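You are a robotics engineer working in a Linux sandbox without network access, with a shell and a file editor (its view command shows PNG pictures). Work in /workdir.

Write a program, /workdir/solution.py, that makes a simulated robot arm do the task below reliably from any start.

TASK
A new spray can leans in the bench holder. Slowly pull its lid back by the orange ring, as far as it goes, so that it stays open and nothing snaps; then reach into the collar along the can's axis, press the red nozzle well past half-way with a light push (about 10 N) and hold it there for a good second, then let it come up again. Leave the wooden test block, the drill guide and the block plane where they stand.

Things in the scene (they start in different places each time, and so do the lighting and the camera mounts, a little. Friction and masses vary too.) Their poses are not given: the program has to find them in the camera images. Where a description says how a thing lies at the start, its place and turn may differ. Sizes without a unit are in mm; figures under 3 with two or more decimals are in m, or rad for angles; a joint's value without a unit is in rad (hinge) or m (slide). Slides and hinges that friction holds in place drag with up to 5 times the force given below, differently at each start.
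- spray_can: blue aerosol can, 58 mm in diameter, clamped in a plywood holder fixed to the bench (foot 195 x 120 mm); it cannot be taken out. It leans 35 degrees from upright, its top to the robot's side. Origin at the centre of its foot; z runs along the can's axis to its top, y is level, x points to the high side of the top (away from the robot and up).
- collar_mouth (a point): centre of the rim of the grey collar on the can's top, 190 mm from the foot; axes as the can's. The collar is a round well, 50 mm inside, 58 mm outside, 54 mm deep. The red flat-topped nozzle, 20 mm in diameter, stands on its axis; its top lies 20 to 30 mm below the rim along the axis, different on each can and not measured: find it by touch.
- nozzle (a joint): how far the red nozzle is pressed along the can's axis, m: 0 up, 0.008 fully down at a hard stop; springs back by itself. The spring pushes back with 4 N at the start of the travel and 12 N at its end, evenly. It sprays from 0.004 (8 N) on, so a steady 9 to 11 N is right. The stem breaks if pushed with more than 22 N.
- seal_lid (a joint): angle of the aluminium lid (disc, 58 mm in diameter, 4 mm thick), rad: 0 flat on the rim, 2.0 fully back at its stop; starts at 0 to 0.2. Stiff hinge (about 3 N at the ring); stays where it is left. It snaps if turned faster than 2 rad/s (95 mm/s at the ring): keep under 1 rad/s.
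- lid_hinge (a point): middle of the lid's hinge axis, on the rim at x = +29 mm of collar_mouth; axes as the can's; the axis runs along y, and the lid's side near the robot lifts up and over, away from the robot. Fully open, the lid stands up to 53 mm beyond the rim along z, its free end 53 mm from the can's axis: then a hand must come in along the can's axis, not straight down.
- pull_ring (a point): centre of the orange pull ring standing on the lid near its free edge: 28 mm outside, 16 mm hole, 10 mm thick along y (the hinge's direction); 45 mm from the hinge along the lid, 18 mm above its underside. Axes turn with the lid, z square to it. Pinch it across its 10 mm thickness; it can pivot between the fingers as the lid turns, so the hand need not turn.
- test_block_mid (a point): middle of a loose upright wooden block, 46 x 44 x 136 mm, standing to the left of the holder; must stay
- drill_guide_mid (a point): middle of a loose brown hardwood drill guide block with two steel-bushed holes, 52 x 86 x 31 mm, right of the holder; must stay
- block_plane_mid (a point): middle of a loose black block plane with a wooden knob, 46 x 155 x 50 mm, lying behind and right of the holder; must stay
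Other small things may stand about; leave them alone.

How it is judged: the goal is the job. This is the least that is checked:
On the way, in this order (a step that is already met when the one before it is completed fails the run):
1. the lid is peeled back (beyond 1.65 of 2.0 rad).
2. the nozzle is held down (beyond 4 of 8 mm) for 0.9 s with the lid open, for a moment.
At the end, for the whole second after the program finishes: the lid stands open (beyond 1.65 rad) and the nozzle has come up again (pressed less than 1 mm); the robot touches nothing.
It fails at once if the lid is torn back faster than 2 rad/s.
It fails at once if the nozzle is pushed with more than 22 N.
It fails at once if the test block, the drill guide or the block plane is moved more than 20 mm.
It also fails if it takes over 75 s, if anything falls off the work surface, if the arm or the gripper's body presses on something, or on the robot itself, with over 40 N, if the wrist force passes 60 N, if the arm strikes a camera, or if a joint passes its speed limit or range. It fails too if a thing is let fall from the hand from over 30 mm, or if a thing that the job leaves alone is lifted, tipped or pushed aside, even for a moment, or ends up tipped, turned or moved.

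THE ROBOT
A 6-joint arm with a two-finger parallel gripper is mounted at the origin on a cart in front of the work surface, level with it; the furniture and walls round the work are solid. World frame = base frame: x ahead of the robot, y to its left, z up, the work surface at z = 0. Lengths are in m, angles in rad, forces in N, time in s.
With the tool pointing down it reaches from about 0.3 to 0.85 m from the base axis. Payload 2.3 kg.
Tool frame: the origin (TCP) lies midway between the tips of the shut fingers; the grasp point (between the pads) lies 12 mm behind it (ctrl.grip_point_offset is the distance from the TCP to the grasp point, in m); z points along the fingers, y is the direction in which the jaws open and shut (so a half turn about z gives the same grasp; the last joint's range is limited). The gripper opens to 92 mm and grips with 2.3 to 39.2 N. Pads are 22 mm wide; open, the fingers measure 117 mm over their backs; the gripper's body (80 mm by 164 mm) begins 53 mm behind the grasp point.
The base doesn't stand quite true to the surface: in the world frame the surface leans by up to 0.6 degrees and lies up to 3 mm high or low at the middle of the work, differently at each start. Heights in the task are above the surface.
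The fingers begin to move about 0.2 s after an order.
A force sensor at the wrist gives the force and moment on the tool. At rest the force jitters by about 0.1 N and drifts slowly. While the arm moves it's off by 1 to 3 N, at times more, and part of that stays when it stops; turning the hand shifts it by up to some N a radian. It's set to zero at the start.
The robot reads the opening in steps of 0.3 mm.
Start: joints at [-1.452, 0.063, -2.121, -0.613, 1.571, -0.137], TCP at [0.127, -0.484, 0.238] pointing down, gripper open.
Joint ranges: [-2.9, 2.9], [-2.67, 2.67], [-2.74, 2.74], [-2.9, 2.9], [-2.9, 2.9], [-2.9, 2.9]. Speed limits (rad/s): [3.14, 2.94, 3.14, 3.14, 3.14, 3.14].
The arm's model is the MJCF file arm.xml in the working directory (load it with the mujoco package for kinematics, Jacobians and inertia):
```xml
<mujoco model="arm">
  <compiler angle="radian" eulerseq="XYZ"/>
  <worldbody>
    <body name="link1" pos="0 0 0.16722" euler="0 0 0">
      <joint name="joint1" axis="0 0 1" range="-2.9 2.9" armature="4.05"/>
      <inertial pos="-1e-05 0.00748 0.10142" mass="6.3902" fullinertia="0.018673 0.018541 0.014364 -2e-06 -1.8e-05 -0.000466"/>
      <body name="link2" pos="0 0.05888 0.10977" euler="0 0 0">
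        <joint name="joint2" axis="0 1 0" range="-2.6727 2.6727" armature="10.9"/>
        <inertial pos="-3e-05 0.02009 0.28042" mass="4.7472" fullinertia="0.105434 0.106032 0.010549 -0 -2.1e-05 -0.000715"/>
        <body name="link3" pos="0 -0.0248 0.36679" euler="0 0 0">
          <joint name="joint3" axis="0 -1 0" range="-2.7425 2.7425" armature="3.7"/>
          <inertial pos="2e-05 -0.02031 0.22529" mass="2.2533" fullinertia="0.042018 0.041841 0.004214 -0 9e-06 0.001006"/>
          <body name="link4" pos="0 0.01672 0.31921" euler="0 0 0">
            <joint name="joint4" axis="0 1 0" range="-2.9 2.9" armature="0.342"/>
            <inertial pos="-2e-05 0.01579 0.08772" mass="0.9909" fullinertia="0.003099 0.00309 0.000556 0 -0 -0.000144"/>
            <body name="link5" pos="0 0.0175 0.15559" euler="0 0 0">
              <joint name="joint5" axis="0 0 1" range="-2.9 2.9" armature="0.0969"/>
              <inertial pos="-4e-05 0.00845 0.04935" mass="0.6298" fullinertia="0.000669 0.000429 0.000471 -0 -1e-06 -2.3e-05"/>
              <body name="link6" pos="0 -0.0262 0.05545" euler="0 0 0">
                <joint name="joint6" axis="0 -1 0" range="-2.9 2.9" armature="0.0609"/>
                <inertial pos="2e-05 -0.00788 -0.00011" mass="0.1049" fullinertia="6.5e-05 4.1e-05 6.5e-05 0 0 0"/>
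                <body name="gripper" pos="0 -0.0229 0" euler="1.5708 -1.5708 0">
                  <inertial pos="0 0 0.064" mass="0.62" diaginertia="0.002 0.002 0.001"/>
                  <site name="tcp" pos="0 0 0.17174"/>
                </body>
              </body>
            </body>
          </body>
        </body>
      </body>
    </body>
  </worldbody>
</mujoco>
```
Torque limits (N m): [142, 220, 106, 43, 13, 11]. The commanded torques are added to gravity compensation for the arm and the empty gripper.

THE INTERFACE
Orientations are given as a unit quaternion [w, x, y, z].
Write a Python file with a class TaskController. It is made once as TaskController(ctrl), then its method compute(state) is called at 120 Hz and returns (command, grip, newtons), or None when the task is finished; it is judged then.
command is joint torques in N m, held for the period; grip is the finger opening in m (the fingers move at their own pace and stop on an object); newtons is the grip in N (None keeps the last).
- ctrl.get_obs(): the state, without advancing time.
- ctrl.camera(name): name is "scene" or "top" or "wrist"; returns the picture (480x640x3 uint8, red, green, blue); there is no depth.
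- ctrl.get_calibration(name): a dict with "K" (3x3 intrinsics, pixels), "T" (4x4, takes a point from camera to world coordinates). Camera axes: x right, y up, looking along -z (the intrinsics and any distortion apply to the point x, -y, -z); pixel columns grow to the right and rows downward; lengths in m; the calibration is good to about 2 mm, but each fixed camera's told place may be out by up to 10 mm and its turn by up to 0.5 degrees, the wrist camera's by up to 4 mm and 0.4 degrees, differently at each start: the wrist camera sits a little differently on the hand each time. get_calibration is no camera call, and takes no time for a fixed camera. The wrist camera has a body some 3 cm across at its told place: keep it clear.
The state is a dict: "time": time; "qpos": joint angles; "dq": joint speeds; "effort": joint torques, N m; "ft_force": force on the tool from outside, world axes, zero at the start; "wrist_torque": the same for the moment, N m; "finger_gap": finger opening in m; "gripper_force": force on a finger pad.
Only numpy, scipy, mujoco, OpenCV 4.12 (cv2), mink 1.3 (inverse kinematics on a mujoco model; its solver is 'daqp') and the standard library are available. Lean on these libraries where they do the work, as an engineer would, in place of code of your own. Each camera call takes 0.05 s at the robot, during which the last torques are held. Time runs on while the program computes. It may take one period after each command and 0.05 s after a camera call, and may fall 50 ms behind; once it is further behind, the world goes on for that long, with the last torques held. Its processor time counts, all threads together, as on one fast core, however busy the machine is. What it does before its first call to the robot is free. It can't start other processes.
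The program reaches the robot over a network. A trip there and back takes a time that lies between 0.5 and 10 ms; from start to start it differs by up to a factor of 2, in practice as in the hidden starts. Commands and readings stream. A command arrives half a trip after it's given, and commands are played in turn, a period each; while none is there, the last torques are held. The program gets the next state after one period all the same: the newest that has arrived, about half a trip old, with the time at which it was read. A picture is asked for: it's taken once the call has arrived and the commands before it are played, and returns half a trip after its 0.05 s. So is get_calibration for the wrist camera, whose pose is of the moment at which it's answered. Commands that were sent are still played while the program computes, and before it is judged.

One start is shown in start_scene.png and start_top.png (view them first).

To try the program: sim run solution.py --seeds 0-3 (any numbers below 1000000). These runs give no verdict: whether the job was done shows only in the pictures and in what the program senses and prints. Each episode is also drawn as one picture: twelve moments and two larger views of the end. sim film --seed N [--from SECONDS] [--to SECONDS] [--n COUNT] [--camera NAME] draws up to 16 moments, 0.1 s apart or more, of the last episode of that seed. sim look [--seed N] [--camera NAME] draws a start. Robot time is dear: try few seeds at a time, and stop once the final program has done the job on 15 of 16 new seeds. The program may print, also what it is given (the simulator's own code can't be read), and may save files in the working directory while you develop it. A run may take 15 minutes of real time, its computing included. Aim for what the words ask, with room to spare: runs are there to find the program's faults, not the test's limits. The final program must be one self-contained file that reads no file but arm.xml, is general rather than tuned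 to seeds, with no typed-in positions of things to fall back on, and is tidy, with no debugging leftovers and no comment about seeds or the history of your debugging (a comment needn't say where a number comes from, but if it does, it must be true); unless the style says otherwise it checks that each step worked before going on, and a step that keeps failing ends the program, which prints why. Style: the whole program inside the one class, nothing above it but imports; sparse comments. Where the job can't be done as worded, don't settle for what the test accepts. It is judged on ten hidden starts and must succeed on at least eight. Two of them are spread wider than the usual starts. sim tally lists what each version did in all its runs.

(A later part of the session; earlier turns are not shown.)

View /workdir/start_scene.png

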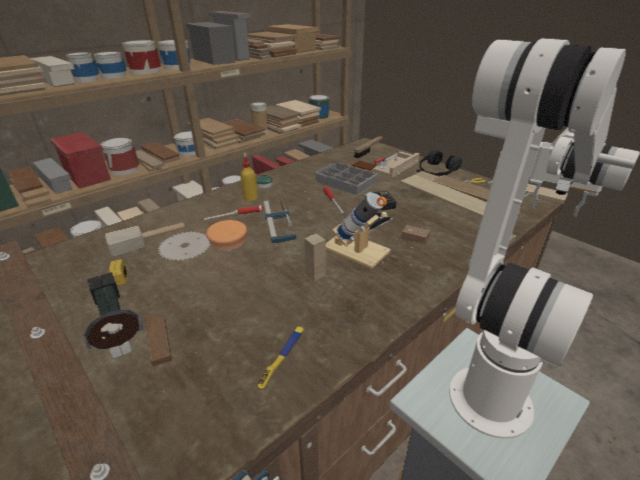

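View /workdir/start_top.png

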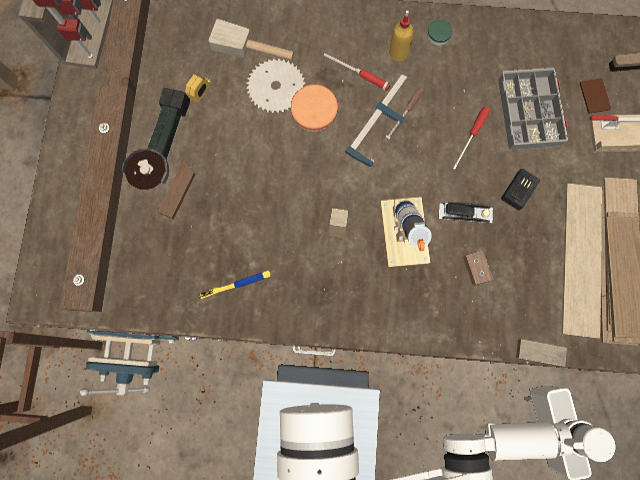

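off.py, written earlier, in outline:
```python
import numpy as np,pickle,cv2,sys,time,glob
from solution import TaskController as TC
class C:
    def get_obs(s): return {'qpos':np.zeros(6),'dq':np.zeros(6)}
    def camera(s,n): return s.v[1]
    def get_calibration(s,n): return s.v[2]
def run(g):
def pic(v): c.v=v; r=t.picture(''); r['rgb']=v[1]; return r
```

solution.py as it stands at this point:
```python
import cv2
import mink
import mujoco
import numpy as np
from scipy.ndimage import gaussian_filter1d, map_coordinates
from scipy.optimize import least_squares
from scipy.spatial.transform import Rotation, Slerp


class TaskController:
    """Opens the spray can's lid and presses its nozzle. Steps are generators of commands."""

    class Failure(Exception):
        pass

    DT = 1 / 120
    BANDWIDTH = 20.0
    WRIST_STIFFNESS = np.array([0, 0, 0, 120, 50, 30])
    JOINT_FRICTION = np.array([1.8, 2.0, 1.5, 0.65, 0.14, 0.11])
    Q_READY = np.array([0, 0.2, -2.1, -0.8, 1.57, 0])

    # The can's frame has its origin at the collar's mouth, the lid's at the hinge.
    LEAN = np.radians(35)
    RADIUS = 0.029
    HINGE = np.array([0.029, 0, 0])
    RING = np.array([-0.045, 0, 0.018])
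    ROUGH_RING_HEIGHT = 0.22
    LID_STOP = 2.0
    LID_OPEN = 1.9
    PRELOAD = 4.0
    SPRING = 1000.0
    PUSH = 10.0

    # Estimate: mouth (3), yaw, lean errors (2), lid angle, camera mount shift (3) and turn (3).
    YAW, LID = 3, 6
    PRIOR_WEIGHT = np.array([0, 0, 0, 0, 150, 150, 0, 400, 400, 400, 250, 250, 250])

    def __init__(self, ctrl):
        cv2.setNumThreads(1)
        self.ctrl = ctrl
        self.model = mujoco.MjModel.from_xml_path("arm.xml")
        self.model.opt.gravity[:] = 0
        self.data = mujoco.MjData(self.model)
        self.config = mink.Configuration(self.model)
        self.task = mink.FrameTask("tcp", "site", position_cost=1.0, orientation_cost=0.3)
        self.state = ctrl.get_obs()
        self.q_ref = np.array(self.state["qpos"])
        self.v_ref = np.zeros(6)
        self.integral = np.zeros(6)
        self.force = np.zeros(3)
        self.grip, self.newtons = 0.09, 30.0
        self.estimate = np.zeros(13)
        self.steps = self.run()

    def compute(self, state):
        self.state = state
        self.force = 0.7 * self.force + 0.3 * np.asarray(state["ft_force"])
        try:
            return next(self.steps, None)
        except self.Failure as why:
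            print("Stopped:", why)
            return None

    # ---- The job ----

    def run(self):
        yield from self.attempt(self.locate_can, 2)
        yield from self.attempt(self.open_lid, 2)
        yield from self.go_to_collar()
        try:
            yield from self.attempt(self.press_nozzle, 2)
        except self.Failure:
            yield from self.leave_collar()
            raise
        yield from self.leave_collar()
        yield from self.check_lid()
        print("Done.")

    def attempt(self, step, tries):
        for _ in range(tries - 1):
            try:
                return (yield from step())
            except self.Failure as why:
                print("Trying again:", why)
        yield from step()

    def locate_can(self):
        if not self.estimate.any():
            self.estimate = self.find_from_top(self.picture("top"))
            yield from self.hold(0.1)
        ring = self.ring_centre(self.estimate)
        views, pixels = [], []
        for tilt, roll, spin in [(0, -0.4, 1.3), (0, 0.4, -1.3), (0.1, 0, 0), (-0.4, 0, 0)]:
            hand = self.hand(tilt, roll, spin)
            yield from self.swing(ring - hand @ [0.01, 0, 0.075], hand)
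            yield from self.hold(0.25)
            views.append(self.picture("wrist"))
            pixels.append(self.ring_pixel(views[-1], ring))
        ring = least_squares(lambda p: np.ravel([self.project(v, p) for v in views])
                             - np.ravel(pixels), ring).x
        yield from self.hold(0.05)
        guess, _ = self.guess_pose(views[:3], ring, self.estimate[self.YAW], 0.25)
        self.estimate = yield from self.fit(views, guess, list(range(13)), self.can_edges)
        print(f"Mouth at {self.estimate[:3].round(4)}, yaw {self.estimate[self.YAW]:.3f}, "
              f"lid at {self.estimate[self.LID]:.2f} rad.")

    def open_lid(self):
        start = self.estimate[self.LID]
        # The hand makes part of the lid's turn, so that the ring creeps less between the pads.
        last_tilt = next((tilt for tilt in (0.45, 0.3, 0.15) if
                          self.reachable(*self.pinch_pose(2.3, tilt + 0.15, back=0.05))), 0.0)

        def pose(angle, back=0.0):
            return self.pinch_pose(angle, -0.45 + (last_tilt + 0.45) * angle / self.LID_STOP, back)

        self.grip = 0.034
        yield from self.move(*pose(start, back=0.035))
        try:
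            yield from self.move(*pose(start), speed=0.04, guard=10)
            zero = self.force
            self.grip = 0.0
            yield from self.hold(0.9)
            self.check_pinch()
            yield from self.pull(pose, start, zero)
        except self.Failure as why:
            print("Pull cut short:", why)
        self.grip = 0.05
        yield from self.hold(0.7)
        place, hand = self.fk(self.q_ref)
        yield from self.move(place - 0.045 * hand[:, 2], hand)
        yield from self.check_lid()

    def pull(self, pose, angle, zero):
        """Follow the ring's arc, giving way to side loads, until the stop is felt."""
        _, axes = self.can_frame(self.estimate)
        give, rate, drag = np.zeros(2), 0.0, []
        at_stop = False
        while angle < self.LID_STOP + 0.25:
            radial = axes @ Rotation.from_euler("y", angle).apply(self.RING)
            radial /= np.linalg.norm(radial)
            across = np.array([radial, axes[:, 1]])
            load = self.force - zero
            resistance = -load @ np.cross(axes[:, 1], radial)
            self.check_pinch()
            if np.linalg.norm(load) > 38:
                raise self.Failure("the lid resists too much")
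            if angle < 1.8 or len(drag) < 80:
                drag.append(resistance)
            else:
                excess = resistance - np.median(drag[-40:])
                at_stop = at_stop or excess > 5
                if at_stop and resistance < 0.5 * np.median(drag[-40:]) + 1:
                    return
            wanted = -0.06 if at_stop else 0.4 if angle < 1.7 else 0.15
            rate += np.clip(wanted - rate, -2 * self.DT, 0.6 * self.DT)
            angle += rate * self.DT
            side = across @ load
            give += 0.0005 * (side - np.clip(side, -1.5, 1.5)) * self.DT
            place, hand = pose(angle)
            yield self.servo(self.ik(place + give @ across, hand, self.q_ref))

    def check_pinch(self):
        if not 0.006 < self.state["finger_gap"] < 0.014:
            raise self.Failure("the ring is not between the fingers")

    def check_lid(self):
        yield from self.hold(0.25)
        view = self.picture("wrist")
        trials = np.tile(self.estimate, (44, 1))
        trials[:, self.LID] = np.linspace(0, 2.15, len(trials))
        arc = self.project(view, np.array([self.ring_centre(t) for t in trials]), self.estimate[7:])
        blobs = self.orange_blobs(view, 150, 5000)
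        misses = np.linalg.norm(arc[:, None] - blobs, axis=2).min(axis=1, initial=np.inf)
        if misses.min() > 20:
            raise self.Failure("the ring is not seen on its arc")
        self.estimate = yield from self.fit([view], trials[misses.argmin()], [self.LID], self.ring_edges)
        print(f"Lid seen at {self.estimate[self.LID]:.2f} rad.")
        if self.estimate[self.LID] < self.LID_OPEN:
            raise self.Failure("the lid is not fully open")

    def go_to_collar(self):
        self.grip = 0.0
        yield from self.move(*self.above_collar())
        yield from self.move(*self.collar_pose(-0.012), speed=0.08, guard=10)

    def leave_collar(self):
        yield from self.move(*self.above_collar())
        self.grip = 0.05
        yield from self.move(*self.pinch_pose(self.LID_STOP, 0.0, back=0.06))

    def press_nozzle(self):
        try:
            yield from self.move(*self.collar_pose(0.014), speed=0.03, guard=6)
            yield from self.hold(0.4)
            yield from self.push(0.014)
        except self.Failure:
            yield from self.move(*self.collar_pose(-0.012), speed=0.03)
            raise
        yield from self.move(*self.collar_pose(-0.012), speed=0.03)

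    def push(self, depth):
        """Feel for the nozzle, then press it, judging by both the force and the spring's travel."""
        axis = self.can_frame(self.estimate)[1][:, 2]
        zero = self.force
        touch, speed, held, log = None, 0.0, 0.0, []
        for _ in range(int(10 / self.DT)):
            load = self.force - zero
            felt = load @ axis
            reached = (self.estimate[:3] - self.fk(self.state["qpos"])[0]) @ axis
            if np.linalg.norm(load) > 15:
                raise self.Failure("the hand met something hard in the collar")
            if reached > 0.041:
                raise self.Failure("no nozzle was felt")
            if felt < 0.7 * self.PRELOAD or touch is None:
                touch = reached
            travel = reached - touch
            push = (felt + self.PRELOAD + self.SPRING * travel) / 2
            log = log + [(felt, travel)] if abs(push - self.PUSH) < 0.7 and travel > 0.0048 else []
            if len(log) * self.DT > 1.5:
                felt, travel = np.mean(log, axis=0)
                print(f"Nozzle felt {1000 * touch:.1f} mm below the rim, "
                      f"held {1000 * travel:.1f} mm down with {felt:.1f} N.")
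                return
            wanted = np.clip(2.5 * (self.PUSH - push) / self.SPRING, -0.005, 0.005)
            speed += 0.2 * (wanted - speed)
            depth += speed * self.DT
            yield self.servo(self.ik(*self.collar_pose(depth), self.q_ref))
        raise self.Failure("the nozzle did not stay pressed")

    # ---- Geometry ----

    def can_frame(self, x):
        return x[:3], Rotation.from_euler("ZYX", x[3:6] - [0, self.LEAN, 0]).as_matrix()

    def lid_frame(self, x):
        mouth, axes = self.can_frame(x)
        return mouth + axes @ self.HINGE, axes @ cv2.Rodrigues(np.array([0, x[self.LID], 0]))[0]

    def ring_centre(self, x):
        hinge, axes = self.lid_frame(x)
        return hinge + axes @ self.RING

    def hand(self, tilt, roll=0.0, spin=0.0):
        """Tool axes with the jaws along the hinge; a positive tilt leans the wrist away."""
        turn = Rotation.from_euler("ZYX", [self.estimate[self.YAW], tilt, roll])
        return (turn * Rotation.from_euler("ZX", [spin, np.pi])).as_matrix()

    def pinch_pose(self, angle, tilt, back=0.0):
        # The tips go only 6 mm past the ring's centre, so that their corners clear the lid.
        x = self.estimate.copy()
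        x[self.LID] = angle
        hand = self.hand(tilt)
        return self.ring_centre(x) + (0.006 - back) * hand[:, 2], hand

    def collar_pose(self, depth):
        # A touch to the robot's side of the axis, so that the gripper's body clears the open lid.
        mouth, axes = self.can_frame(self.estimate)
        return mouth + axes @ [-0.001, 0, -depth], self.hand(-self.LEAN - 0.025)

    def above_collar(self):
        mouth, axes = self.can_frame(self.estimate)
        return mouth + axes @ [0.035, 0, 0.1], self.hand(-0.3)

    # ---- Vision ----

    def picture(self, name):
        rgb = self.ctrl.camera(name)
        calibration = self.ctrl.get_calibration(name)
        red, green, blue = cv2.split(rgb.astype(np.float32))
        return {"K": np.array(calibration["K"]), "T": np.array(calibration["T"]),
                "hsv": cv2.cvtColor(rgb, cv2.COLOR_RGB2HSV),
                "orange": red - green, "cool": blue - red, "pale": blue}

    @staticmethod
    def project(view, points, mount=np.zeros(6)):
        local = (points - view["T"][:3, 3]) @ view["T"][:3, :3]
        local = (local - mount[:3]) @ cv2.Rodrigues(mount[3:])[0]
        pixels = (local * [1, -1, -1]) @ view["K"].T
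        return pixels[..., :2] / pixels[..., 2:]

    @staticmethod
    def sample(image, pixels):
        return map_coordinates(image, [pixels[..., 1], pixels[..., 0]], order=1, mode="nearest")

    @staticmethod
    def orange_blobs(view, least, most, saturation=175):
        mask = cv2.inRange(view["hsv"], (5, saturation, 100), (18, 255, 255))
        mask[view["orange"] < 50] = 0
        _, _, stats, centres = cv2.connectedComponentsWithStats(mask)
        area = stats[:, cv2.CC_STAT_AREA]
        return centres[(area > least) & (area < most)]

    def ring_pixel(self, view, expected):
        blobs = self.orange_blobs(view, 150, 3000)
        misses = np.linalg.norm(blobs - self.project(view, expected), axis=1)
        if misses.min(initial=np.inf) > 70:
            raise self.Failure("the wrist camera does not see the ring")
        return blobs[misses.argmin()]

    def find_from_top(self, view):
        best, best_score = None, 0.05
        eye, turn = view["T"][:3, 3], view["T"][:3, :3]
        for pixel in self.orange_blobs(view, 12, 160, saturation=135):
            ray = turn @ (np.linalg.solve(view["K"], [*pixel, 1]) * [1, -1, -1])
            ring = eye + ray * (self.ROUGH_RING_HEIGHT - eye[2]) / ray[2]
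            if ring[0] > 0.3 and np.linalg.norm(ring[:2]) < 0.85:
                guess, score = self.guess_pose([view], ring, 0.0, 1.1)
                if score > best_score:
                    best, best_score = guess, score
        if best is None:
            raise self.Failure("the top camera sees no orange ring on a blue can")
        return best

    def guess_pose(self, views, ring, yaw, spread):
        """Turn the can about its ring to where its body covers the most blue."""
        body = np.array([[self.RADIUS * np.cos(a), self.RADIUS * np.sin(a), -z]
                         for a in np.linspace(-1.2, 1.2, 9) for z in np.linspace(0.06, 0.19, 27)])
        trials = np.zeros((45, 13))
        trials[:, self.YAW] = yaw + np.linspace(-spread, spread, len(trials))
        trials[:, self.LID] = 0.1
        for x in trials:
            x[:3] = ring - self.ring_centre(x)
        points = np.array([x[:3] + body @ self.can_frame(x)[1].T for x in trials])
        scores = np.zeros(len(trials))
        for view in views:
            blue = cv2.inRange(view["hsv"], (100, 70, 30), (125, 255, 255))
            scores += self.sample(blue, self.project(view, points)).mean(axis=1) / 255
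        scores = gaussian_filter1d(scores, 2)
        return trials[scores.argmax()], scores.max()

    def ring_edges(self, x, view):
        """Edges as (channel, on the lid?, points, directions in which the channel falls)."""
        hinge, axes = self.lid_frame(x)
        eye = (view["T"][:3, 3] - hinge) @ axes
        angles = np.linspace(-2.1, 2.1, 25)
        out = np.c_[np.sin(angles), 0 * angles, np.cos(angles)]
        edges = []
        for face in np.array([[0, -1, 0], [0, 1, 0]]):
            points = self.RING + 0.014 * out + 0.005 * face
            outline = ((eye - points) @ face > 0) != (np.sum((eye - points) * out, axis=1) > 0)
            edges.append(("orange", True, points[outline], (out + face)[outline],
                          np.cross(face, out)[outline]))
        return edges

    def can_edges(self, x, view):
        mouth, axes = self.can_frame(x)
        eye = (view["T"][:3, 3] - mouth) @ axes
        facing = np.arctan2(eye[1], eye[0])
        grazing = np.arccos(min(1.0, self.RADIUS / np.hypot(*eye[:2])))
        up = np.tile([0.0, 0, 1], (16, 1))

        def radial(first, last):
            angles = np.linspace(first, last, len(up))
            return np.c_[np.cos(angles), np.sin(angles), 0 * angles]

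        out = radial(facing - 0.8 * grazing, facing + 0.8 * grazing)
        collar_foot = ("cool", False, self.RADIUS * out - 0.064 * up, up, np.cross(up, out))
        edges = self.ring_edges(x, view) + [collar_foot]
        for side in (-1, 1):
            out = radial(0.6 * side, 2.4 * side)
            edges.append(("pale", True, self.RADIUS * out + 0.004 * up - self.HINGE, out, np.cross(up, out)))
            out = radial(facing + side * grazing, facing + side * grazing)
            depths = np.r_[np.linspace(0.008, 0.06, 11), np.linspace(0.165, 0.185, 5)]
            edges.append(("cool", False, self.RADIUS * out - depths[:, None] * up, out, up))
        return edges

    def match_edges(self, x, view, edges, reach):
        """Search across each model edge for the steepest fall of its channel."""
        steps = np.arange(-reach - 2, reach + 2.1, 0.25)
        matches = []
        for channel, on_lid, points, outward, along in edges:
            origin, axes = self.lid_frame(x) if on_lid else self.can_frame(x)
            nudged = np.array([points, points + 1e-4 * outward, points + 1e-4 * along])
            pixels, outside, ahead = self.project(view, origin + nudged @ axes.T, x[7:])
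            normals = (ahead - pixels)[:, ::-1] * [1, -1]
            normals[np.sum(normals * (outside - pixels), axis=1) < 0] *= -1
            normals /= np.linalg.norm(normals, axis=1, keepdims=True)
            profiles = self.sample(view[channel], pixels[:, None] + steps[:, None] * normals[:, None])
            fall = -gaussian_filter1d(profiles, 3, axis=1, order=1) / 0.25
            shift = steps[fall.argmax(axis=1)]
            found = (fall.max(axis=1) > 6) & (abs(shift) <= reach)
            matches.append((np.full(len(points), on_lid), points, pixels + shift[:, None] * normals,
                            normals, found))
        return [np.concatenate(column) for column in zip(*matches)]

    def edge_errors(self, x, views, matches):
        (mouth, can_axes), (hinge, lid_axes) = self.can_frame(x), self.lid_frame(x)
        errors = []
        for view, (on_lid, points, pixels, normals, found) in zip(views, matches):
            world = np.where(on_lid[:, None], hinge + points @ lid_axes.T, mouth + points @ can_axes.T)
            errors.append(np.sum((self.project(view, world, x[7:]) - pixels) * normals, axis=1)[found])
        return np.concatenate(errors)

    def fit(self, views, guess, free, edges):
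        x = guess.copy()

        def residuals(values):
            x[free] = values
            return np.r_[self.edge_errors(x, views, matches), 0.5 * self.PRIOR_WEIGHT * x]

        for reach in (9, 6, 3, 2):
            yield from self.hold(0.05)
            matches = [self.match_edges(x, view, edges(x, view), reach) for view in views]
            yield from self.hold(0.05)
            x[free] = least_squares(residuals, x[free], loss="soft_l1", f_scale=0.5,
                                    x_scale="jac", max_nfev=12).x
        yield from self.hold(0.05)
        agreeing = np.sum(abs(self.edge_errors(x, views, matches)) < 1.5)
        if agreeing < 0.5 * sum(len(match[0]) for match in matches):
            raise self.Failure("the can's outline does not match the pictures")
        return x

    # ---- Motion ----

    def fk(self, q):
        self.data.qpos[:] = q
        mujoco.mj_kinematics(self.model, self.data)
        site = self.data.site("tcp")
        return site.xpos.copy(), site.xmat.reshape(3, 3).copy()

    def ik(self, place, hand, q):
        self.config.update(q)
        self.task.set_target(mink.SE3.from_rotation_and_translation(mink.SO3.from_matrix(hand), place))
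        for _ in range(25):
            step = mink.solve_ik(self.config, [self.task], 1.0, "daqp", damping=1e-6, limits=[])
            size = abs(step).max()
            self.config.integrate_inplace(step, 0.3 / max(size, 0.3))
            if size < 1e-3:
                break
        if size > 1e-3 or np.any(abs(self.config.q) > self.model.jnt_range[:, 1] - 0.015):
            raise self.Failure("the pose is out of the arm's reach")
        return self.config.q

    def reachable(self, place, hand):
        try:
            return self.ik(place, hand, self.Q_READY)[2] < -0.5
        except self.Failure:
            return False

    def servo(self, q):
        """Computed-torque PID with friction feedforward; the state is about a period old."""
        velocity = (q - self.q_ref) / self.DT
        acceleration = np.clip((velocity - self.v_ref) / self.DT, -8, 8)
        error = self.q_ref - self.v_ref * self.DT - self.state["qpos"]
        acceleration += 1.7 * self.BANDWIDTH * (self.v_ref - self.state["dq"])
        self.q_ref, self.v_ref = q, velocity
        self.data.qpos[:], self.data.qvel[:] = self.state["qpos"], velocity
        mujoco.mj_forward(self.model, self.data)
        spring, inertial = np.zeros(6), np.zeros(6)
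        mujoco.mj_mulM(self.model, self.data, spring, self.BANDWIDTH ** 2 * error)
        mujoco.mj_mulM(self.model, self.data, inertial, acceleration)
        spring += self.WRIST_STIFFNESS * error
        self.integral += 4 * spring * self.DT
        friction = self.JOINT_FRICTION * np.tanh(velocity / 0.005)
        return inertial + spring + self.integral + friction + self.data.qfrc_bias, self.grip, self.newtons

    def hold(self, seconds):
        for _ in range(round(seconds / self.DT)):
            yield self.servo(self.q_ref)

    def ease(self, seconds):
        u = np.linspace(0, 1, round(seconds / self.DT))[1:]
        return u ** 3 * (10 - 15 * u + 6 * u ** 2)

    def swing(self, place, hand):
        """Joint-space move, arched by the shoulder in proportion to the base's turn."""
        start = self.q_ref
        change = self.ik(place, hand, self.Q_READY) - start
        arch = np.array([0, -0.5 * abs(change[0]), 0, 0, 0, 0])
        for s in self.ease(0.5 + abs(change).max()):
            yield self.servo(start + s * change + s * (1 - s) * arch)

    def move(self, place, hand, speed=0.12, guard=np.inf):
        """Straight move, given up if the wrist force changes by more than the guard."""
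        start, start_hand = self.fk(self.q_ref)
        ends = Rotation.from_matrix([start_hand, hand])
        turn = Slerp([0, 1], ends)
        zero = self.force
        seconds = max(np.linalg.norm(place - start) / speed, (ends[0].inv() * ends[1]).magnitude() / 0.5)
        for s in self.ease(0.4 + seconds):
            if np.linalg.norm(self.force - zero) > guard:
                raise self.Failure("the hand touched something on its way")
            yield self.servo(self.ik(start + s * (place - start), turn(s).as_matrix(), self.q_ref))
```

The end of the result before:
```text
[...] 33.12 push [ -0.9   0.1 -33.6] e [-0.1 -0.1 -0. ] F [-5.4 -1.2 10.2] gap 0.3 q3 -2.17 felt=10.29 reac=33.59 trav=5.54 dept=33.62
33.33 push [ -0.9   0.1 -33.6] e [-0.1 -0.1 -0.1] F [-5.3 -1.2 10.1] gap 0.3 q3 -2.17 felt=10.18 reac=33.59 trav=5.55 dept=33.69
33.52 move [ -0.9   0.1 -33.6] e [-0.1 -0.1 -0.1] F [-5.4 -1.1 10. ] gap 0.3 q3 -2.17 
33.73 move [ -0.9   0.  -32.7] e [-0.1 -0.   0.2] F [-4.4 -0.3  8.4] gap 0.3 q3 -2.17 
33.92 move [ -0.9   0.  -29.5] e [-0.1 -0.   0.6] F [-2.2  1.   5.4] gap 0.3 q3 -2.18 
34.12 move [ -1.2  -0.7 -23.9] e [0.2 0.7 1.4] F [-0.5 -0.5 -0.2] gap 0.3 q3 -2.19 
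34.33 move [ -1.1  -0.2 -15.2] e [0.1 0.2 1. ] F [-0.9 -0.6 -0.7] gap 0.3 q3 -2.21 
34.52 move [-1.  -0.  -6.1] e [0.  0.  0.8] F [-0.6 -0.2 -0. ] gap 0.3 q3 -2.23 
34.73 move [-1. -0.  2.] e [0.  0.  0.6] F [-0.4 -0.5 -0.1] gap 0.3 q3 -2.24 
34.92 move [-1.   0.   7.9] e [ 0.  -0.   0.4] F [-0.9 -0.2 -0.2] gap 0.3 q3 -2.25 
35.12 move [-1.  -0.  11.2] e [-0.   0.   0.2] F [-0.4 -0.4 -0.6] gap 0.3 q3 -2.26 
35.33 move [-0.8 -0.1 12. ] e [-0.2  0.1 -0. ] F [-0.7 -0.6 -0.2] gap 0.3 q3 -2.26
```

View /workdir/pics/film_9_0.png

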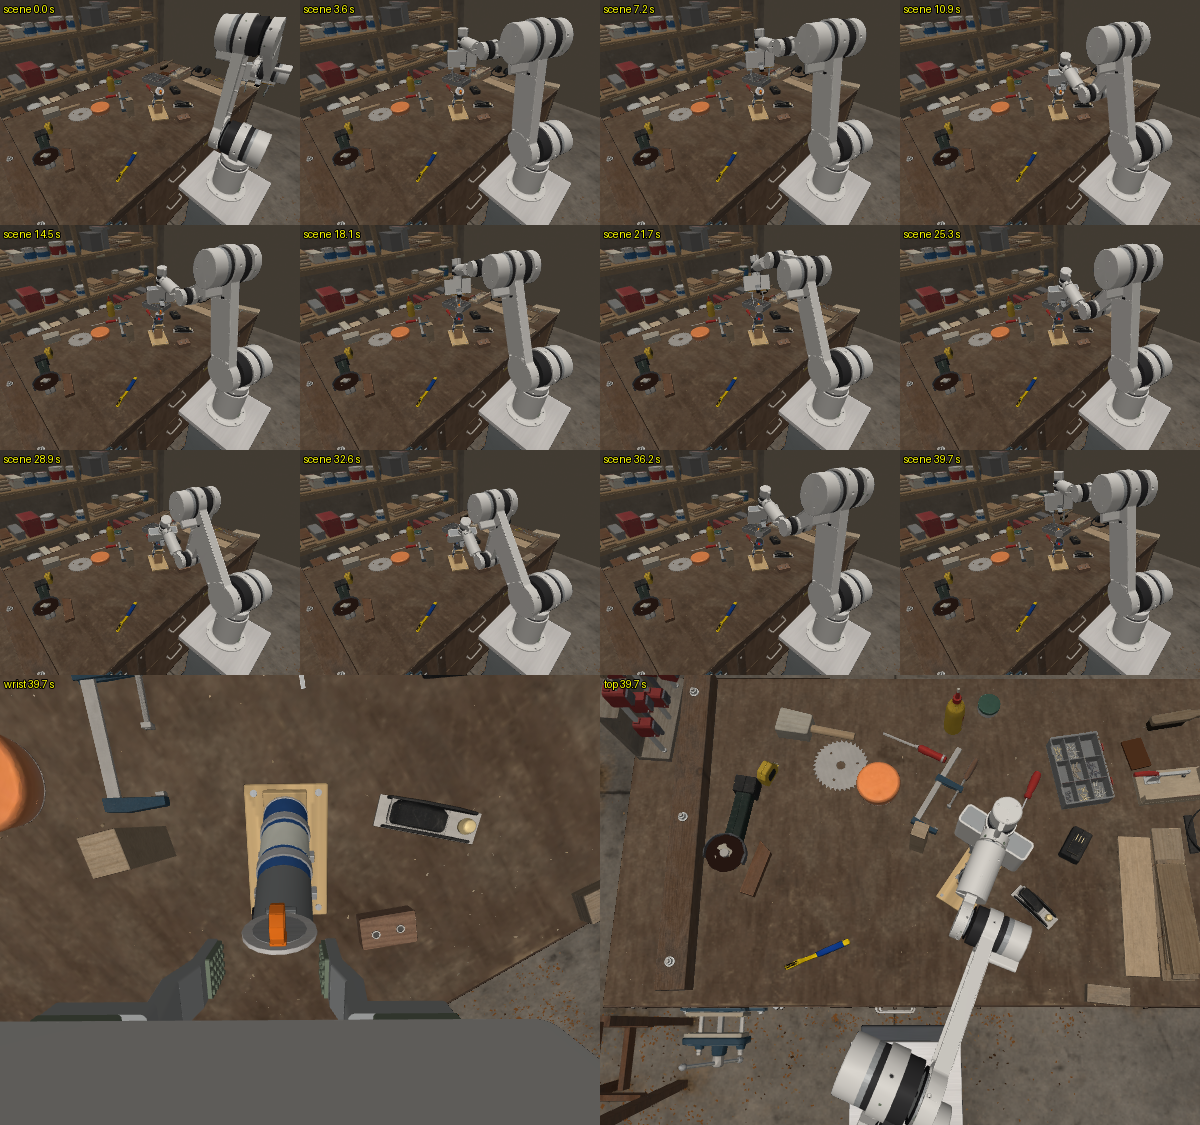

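```bash
cd /workdir; cat > a4.py <<'E'
import numpy as np,pickle,sys
from off import t
np.set_printoptions(precision=2,suppress=True,linewidth=200)
V,L,x=pickle.load(open(sys.argv[1],'rb')); m,A=t.can_frame(x)
S=[l for l in L if float(sys.argv[2])<l[1]['time']<float(sys.argv[3])]
for i in range(0,len(S)-8,8):
    B=[l[1] for l in S[i:i+8]]; g=lambda k:np.mean([b[k] for b in B],0)
    print('%.2f'%g('time'),(t.fk(g('qpos'))[0]-m)@A*1e3,g('ft_force')@A,g('wrist_torque')@A*1e3,g('gripper_force').round(1),g('finger_gap').round(4))
E
python3 a4.py d/r_578_-166.pkl 30.4 34.1; sim film --seed 0 --from 26 --to 33 --n 4 --camera wrist
```

```text
30.44 [ -1.01  -0.04 -26.74] [-0.53 -0.46 -0.31] [ -4.54 339.55  -4.79] 0.0 0.0003
30.50 [ -0.99  -0.04 -27.07] [-0.55 -0.43 -0.17] [ -6.67 334.7   -3.96] 0.0 0.0003
30.57 [ -1.    -0.   -27.41] [-0.51 -0.63 -0.23] [-11.11 335.68  -0.8 ] 0.0 0.0003
30.64 [ -1.01   0.04 -27.74] [-0.6  -0.57 -0.11] [-10.86 336.15  -5.27] 0.0 0.0003
30.70 [ -0.95   0.05 -28.  ] [-1.86 -0.75  2.34] [-45.31 557.47   3.16] 1.2 0.0003
30.77 [ -0.93   0.06 -28.19] [-2.92 -1.22  4.03] [-162.65  748.24   -6.1 ] 2.0 0.0003
30.84 [ -0.93   0.06 -28.46] [-2.64 -1.24  4.25] [-165.27  731.33   -0.68] 2.1 0.0003
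30.90 [ -0.93   0.05 -28.81] [-2.73 -1.03  4.62] [-88.4  746.18  -1.38] 2.3 0.0003
30.97 [ -0.93   0.06 -29.18] [-2.9  -1.27  5.06] [-113.19  791.85   -0.85] 2.5 0.0003
31.04 [ -0.93   0.05 -29.54] [-3.22 -1.07  5.11] [-100.93  812.48   -5.91] 2.7 0.0003
31.10 [ -0.93   0.06 -29.89] [-3.38 -1.3   5.49] [-136.99  855.97   -2.13] 2.8 0.0003
31.17 [ -0.93   0.06 -30.24] [-3.51 -1.26  5.88] [-163.58  882.78   -1.47] 3.0 0.0003
31.24 [ -0.92   0.06 -30.57] [-3.66 -1.09  6.01] [-153.16  908.68    2.2 ] 3.2 0.0003
31.30 [ -0.92   0.06 -30.9 ] [-3.83 -0.95  6.37] [-126.31  930.89    2.61] 3.3 0.0003
31.37 [ -0.92   0.06 -31.24] [-4.02 -1.23  6.81] [-144.72  972.18   -4.85] 3.5 0.0003
31.44 [ -0.92   0.06 -31.58] [-4.12 -1.3   7.22] [-156.4  1001.62    2.9 ] 3.7 0.0003
31.50 [ -0.92   0.06 -31.91] [-4.19 -1.23  7.61] [-151.99 1006.27   -2.5 ] 3.8 0.0003
31.57 [ -0.92   0.06 -32.25] [-4.32 -1.3   7.93] [-151.86 1034.28   -0.06] 4.0 0.0003
31.64 [ -0.92   0.06 -32.57] [-4.47 -1.29  8.23] [-160.76 1045.72    1.53] 4.2 0.0003
31.70 [ -0.93   0.06 -32.85] [-4.28 -1.11  8.47] [-138.42 1009.39   -3.41] 4.3 0.0003
31.77 [ -0.93   0.06 -33.1 ] [-4.2  -1.25  8.76] [-170.07  992.98   -7.92] 4.4 0.0003
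31.84 [ -0.93   0.06 -33.29] [-4.   -1.11  8.96] [-149.71  966.9    -4.63] 4.5 0.0003
31.90 [ -0.94   0.06 -33.43] [-3.93 -1.25  8.9 ] [-163.29  943.31   -3.02] 4.6 0.0003
31.97 [ -0.93   0.06 -33.55] [-4.03 -1.19  9.47] [-141.6   970.53    3.27] 4.8 0.0003
32.04 [ -0.93   0.06 -33.61] [-4.34 -1.18 10.49] [-148.83 1029.8    -4.05] 5.3 0.0003
32.10 [ -0.93   0.06 -33.62] [-4.26 -1.12 10.55] [-148.49 1013.81   -3.59] 5.4 0.0003
32.17 [ -0.93   0.06 -33.62] [-4.17 -1.15 10.62] [-144.1  1006.87   -0.56] 5.4 0.0003
32.24 [ -0.93   0.06 -33.62] [-4.23 -1.14 10.59] [-150.25 1011.1    -6.64] 5.4 0.0003
32.30 [ -0.93   0.06 -33.62] [-4.17 -1.15 10.53] [-142.24 1009.73   -0.29] 5.4 0.0003
32.37 [ -0.93   0.06 -33.62] [-4.3  -1.15 10.56] [-147.56 1012.13   -2.67] 5.4 0.0003
32.44 [ -0.93   0.06 -33.62] [-4.21 -1.17 10.55] [-151.03 1009.77   -2.28] 5.4 0.0003
32.50 [ -0.93   0.06 -33.62] [-4.28 -1.06 10.65] [-137.86 1018.17   -0.27] 5.4 0.0003
32.57 [ -0.93   0.06 -33.62] [-4.29 -1.1  10.75] [-134.65 1030.06   -1.68] 5.4 0.0003
32.64 [ -0.93   0.06 -33.62] [-4.23 -1.13 10.63] [-135.05 1029.24   -2.11] 5.4 0.0003
32.70 [ -0.93   0.06 -33.62] [-4.32 -1.2  10.68] [-143.29 1020.62    0.99] 5.4 0.0003
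32.77 [ -0.93   0.06 -33.62] [-4.27 -1.14 10.65] [-138.78 1030.2    -7.96] 5.4 0.0003
32.84 [ -0.92   0.06 -33.6 ] [-4.78 -1.15 10.24] [-148.52 1120.15   -3.71] 5.2 0.0003
32.90 [ -0.91   0.06 -33.59] [-5.18 -1.28  9.95] [-158.31 1208.68   -0.38] 5.0 0.0003
32.97 [ -0.91   0.06 -33.59] [-5.26 -1.21  9.87] [-153.83 1213.99    0.98] 5.0 0.0003
33.04 [ -0.91   0.06 -33.59] [-5.37 -1.29 10.  ] [-157.95 1227.85   -3.75] 5.1 0.0003
33.10 [ -0.91   0.06 -33.59] [-5.32 -1.14 10.1 ] [-140.56 1231.84   -0.71] 5.1 0.0003
33.17 [ -0.91   0.06 -33.59] [-5.31 -1.13 10.05] [-141.69 1231.04   -1.8 ] 5.1 0.0003
33.24 [ -0.91   0.06 -33.59] [-5.27 -1.12 10.09] [-143.31 1234.04    0.05] 5.1 0.0003
33.30 [ -0.91   0.06 -33.59] [-5.37 -1.2  10.04] [-149.41 1227.38   -4.1 ] 5.1 0.0003
33.37 [ -0.91   0.06 -33.59] [-5.36 -1.11 10.04] [-139.9  1229.73   -5.07] 5.1 0.0003
33.44 [ -0.91   0.06 -33.59] [-5.3  -1.14 10.11] [-141.37 1234.16   -4.78] 5.1 0.0003
33.50 [ -0.91   0.06 -33.59] [-5.41 -1.13 10.02] [-145.12 1250.96   -4.81] 5.1 0.0003
33.57 [ -0.89   0.06 -33.52] [-5.99 -1.08  9.21] [-135.78 1374.49   -3.4 ] 4.7 0.0003
33.64 [ -0.91   0.05 -33.3 ] [-4.79 -0.63  8.77] [ -54.65 1138.41   -1.02] 4.5 0.0003
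33.70 [ -0.92   0.04 -32.88] [-4.44 -0.25  8.4 ] [  17.77 1059.07    4.61] 4.3 0.0003
33.77 [ -0.93   0.03 -32.22] [-3.8   0.15  7.45] [112.47 970.08   4.98] 4.0 0.0003
33.84 [ -0.93   0.01 -31.27] [-3.06  0.83  6.6 ] [235.09 886.2    3.68] 3.5 0.0003
33.90 [ -0.94   0.   -29.99] [-2.28  0.89  5.42] [297.52 726.35   6.44] 2.9 0.0003
33.97 [ -0.96   0.   -28.39] [-1.37  0.15  3.02] [146.94 522.04  -2.59] 1.6 0.0003
34.04 [ -1.15  -0.38 -26.74] [-0.38 -0.6  -0.2 ] [-12.46 346.05   0.66] 0.0 0.0003
picture: /workdir/pics/part_0_0.png
```

View /workdir/pics/part_0_0.png

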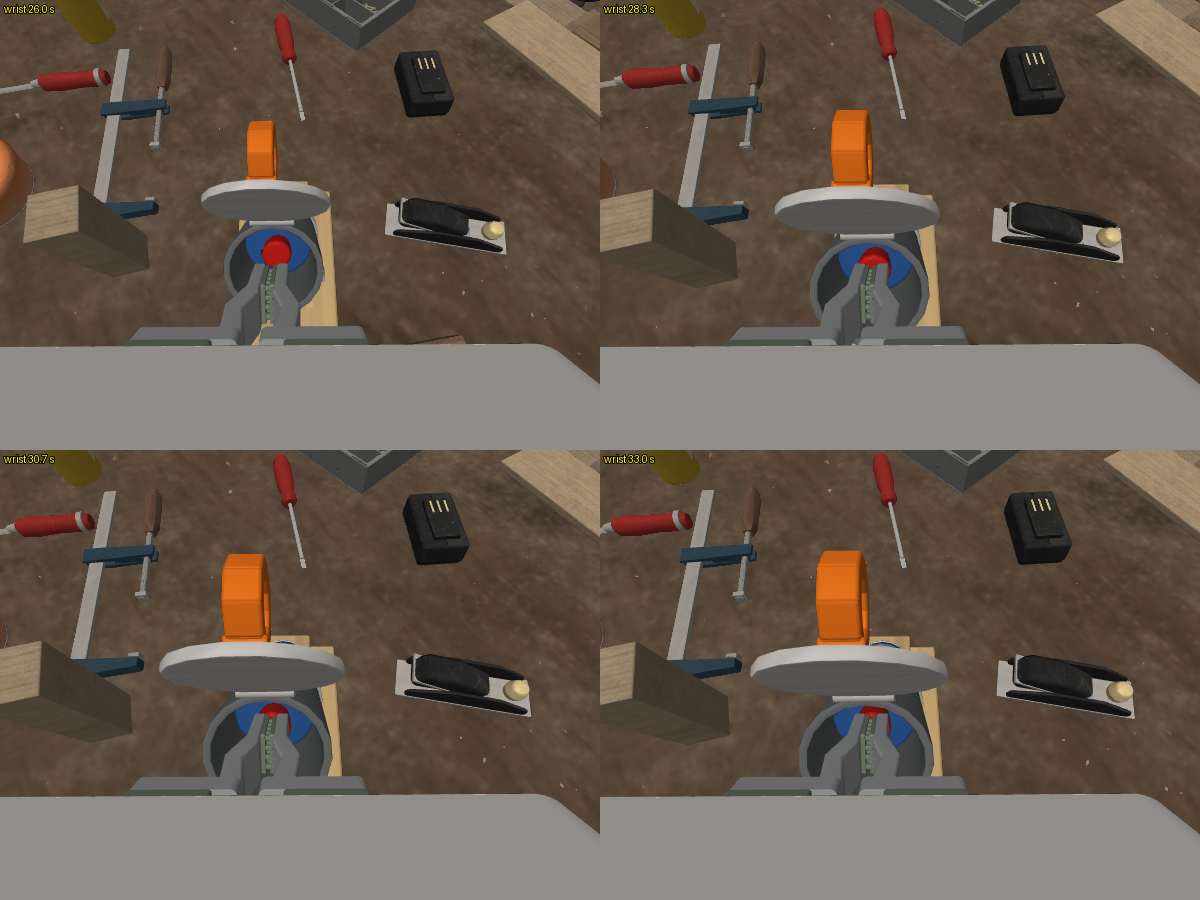

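```bash
cd /workdir; python3 - <<'E'
s=open('solution.py').read()
a=s.index("    def open_lid(self):"); b=s.index("    def check_pinch")
s=s[:a]+'''    def open_lid(self):
        for _ in range(4):
            yield from self.turn_lid()
            yield from self.look_at_lid()
            if self.estimate[self.LID] > self.LID_OPEN:
                return
        raise self.Failure("the lid would not open fully")

    def turn_lid(self):
        """One pull of about half the way; the hand turns with the lid, or the ring would creep out."""
        start = self.estimate[self.LID]
        goal = (start + self.LID_STOP) / 2 if start < 0.7 else self.LID_STOP
        last = self.steepest(0.45, lambda tilt: self.pinch_pose(goal, tilt + 0.1, back=0.05))
        first = self.steepest(last - (goal - start), lambda tilt: self.pinch_pose(start, tilt, back=0.04))

        def pose(angle, back=0.0):
            return self.pinch_pose(angle, np.interp(angle, [start, goal], [first, last]), back)

        self.grip = 0.034
        yield from self.move(*pose(start, back=0.04))
        try:
            yield from self.move(*pose(start), speed=0.04, guard=10)
            zero = self.force
            self.grip = 0.0
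            yield from self.hold(0.8)
            yield from self.pull(pose, start, goal, zero)
        except self.Failure as why:
            print("Pull cut short:", why)
        self.grip = 0.05
        yield from self.hold(0.7)
        place, hand = self.fk(self.q_ref)
        yield from self.move(place - 0.045 * hand[:, 2], hand)

    def pull(self, pose, angle, goal, zero):
        """Follow the ring's arc, giving way to side loads, to the goal or the stop; then unload."""
        _, axes = self.can_frame(self.estimate)
        to_stop = goal >= self.LID_STOP
        give, rate, drags, arrived = np.zeros(2), 0.0, [], False
        for _ in range(int(9 / self.DT)):
            radial = axes @ Rotation.from_euler("y", angle).apply(self.RING)
            radial /= np.linalg.norm(radial)
            across = np.array([radial, axes[:, 1]])
            load = self.force - zero
            resistance = -load @ np.cross(axes[:, 1], radial)
            self.check_pinch()
            if np.linalg.norm(load) > 38:
                raise self.Failure("the lid resists too much")
            if angle < self.LID_OPEN or len(drags) < 120:
                drags.append(resistance)
            elif resistance > np.median(drags[-40:]) + 4:
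                arrived = True
            arrived = arrived or angle > goal + (0.15 if to_stop else -0.04)
            if arrived and rate < 0 and resistance < 3:
                return
            wanted = -0.06 if arrived else 0.4 if angle < 1.75 else 0.15
            rate += np.clip(wanted - rate, -2 * self.DT, 0.6 * self.DT)
            angle += rate * self.DT
            side = across @ load
            give += 0.0005 * (side - np.clip(side, -1.5, 1.5)) * self.DT
            place, hand = pose(angle)
            yield self.servo(self.ik(place + give @ across, hand, self.q_ref))
        raise self.Failure("the pull took too long")

'''+s[b:]
s=s.replace("yield from self.attempt(self.open_lid, 2)","yield from self.open_lid()")
s=s.replace('''        if self.estimate[self.LID] < self.LID_OPEN:
            raise self.Failure("the lid is not fully open")
''','')
s=s.replace('''        yield from self.check_lid()
        print("Done.")''','''        yield from self.look_at_lid()
        if self.estimate[self.LID] < self.LID_OPEN:
            raise self.Failure("the lid did not stay open")
        print("Done.")''').replace("def check_lid","def look_at_lid")
a=s.index("    def reachable"); b=s.index("    def servo")
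s=s[:a]+'''    def steepest(self, wanted, pose):
        """The tilt nearest to the wanted one at which the elbow is neither folded nor stretched."""
        for tilt in np.linspace(wanted, 0, 5):
            with suppress(self.Failure):
                if -2.6 < self.ik(*pose(tilt), self.Q_READY)[2] < -0.6:
                    break
        return tilt

'''+s[b:]
s="from contextlib import suppress\n\n"+s
s=s.replace('''        for tilt, roll, spin in [(0, -0.4, 1.3), (0, 0.4, -1.3), (0.1, 0, 0), (-0.4, 0, 0)]:
            hand = self.hand(tilt, roll, spin)
            yield from self.swing(ring - hand @ [0.01, 0, 0.075], hand)
''','''
        def viewpoint(*angles):
            hand = self.hand(*angles)
            return ring - hand @ [0.015, 0, 0.065], hand

        for angles in [(0, -0.4, 1.3), (0.1,), (0, 0.4, -1.3), (self.steepest(-0.4, viewpoint),)]:
            yield from self.swing(*viewpoint(*angles))
''')
s=s.replace("0.09, 30.0","0.09, 36.0")
open('solution.py','w').write(s)
E
cat > reach.py <<'E'
import numpy as np
from off import t
t.model.jnt_range[:,1]=9
for x in [.42,.44,.46,.48,.5,.7]:
  for y,yaw in [(0,0),(0,.3),(0,-.3),(.1,.5),(-.1,-.5),(.25,-.7),(-.25,.7),(-.25,-.7)]:
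    t.estimate[:4]=x,y,.207,yaw
    print(x,y,yaw,[t.ik(*p,t.Q_READY)[2:4].round(2) for p in (t.above_collar(),t.collar_pose(-.012),t.collar_pose(0),t.collar_pose(.037))])
E
python3 reach.py 2>&1 | grep -v WARN; cat solution.py wrap.txt > dev.py; sim run dev.py --seeds 20,22
```

```text
0.42 0 0 [array([-2.52, -0.76]), array([-2.88, -2.6 ]), array([-2.85, -2.64]), array([-2.76, -2.69])]
0.42 0 0.3 [array([-2.49, -0.69]), array([-2.88, -2.34]), array([-2.86, -2.41]), array([-2.78, -2.54])]
0.42 0 -0.3 [array([-2.51, -0.78]), array([-2.85, -2.55]), array([-2.82, -2.58]), array([-2.74, -2.65])]
0.42 0.1 0.5 [array([-2.47, -0.73]), array([-2.85, -2.33]), array([-2.82, -2.39]), array([-2.74, -2.5 ])]
0.42 -0.1 -0.5 [array([-2.49, -0.81]), array([-2.81, -2.49]), array([-2.79, -2.53]), array([-2.7, -2.6])]
0.42 0.25 -0.7 [array([-2.12, -0.54]), array([-2.37, -1.16]), array([-2.38, -1.22]), array([-2.39, -1.4 ])]
0.42 -0.25 0.7 [array([-2.08, -0.39]), array([-2.31, -0.74]), array([-2.33, -0.81]), array([-2.37, -1.  ])]
0.42 -0.25 -0.7 [array([-2.37, -0.89]), array([-2.64, -2.27]), array([-2.62, -2.3 ]), array([-2.54, -2.36])]
0.44 0 0 [array([-2.48, -0.81]), array([-2.81, -2.47]), array([-2.79, -2.51]), array([-2.7 , -2.57])]
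0.44 0 0.3 [array([-2.45, -0.74]), array([-2.82, -2.25]), array([-2.79, -2.31]), array([-2.72, -2.43])]
0.44 0 -0.3 [array([-2.47, -0.82]), array([-2.78, -2.43]), array([-2.76, -2.47]), array([-2.68, -2.54])]
0.44 0.1 0.5 [array([-2.43, -0.77]), array([-2.78, -2.24]), array([-2.76, -2.29]), array([-2.68, -2.4 ])]
0.44 -0.1 -0.5 [array([-2.45, -0.84]), array([-2.75, -2.39]), array([-2.73, -2.42]), array([-2.64, -2.49])]
0.44 0.25 -0.7 [array([-2.09, -0.56]), array([-2.33, -1.18]), array([-2.33, -1.23]), array([-2.35, -1.41])]
0.44 -0.25 0.7 [array([-2.05, -0.41]), array([-2.28, -0.79]), array([-2.29, -0.85]), array([-2.33, -1.03])]
0.44 -0.25 -0.7 [array([-2.33, -0.91]), array([-2.58, -2.21]), array([-2.56, -2.23]), array([-2.48, -2.29])]
0.46 0 0 [array([-2.44, -0.85]), array([-2.75, -2.38]), array([-2.72, -2.41]), array([-2.64, -2.47])]
0.46 0 0.3 [array([-2.41, -0.78]), array([-2.75, -2.18]), array([-2.73, -2.23]), array([-2.65, -2.34])]
0.46 0 -0.3 [array([-2.43, -0.85]), array([-2.72, -2.34]), array([-2.69, -2.37]), array([-2.62, -2.44])]
0.46 0.1 0.5 [array([-2.39, -0.8 ]), array([-2.71, -2.16]), array([-2.69, -2.21]), array([-2.62, -2.31])]
0.46 -0.1 -0.5 [array([-2.4 , -0.87]), array([-2.69, -2.3 ]), array([-2.66, -2.33]), array([-2.58, -2.4 ])]
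0.46 0.25 -0.7 [array([-2.05, -0.57]), array([-2.28, -1.19]), array([-2.29, -1.24]), array([-2.3 , -1.41])]
0.46 -0.25 0.7 [array([-2.01, -0.43]), array([-2.24, -0.82]), array([-2.26, -0.88]), array([-2.29, -1.06])]
0.46 -0.25 -0.7 [array([-2.28, -0.91]), array([-2.53, -2.15]), array([-2.5 , -2.17]), array([-2.42, -2.23])]
0.48 0 0 [array([-2.39, -0.87]), array([-2.68, -2.3 ]), array([-2.66, -2.33]), array([-2.57, -2.39])]
0.48 0 0.3 [array([-2.37, -0.81]), array([-2.68, -2.12]), array([-2.66, -2.17]), array([-2.59, -2.27])]
0.48 0 -0.3 [array([-2.38, -0.88]), array([-2.65, -2.26]), array([-2.63, -2.29]), array([-2.55, -2.36])]
0.48 0.1 0.5 [array([-2.35, -0.82]), array([-2.65, -2.1 ]), array([-2.63, -2.14]), array([-2.55, -2.24])]
0.48 -0.1 -0.5 [array([-2.36, -0.89]), array([-2.62, -2.23]), array([-2.6 , -2.26]), array([-2.52, -2.32])]
0.48 0.25 -0.7 [array([-2.01, -0.58]), array([-2.24, -1.2 ]), array([-2.24, -1.25]), array([-2.24, -1.4 ])]
0.48 -0.25 0.7 [array([-1.97, -0.44]), array([-2.21, -0.85]), array([-2.22, -0.91]), array([-2.24, -1.07])]
0.48 -0.25 -0.7 [array([-2.24, -0.92]), array([-2.47, -2.1 ]), array([-2.45, -2.12]), array([-2.37, -2.17])]
0.5 0 0 [array([-2.35, -0.89]), array([-2.62, -2.23]), array([-2.59, -2.25]), array([-2.51, -2.31])]
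0.5 0 0.3 [array([-2.32, -0.83]), array([-2.62, -2.07]), array([-2.6 , -2.11]), array([-2.52, -2.2 ])]
0.5 0 -0.3 [array([-2.33, -0.89]), array([-2.59, -2.19]), array([-2.57, -2.22]), array([-2.49, -2.29])]
0.5 0.1 0.5 [array([-2.3 , -0.84]), array([-2.59, -2.05]), array([-2.57, -2.08]), array([-2.49, -2.17])]
0.5 -0.1 -0.5 [array([-2.31, -0.9 ]), array([-2.56, -2.16]), array([-2.54, -2.19]), array([-2.46, -2.25])]
0.5 0.25 -0.7 [array([-1.96, -0.59]), array([-2.19, -1.2 ]), array([-2.19, -1.25]), array([-2.19, -1.39])]
0.5 -0.25 0.7 [array([-1.93, -0.46]), array([-2.16, -0.88]), array([-2.17, -0.93]), array([-2.19, -1.09])]
0.5 -0.25 -0.7 [array([-2.19, -0.92]), array([-2.41, -2.04]), array([-2.39, -2.06]), array([-2.31, -2.11])]
0.7 0 0 [array([-1.76, -0.84]), array([-1.95, -1.73]), array([-1.92, -1.74]), array([-1.84, -1.76])]
0.7 0 0.3 [array([-1.74, -0.79]), array([-1.95, -1.65]), array([-1.92, -1.66]), array([-1.84, -1.69])]
0.7 0 -0.3 [array([-1.74, -0.82]), array([-1.93, -1.7 ]), array([-1.9 , -1.71]), array([-1.82, -1.73])]
0.7 0.1 0.5 [array([-1.7 , -0.76]), array([-1.92, -1.6 ]), array([-1.89, -1.62]), array([-1.81, -1.65])]
0.7 -0.1 -0.5 [array([-1.71, -0.8 ]), array([-1.9 , -1.66]), array([-1.87, -1.67]), array([-1.79, -1.7 ])]
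0.7 0.25 -0.7 [array([-1.37, -0.48]), array([-1.59, -1.07]), array([-1.58, -1.09]), array([-1.55, -1.16])]
0.7 -0.25 0.7 [array([-1.35, -0.4 ]), array([-1.6 , -0.89]), array([-1.59, -0.92]), array([-1.57, -1.  ])]
0.7 -0.25 -0.7 [array([-1.57, -0.76]), array([-1.76, -1.58]), array([-1.74, -1.59]), array([-1.65, -1.61])]
seed 20: ran (33.56 s, 0.15 s of it while the program computed)
  peaks (forces smoothed over 0.04 s; joint_speed as a share of its limit): {'wrist_N': 26.93, 'joint_speed': 0.68}
  printed:
    Mouth at [ 0.4492 -0.019   0.2056], yaw 0.007, lid at 0.01 rad.
    Lid seen at 1.03 rad.
    Lid seen at 1.99 rad.
    Stopped: the pose is out of the arm's reach
    d/r_449_-19.pkl [0.4492, -0.019, 0.2056, 0.007, -0.0071, 0.0056, 1.9862, 0.0006, -0.0005, -0.0006, 0.0055, 0.0001, 0.0019]
seed 22: ran (33.72 s, 0.13 s of it while the program computed)
  peaks (forces smoothed over 0.04 s; joint_speed as a share of its limit): {'wrist_N': 21.83, 'joint_speed': 0.56}
  printed:
    Mouth at [ 0.4526 -0.0918  0.2043], yaw 0.103, lid at 0.04 rad.
    Lid seen at 1.02 rad.
    Lid seen at 1.98 rad.
    Stopped: the pose is out of the arm's reach
    d/r_452_-91.pkl [0.4526, -0.0918, 0.2043, 0.1032, 0.002, 0.0003, 1.9772, 0.0, 0.002, 0.0033, -0.0049, 0.0009, -0.0013]
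seed 20 drawn, picture: /workdir/pics/film_11_20.png
seed 22 drawn, picture: /workdir/pics/film_11_22.png
2 run
```

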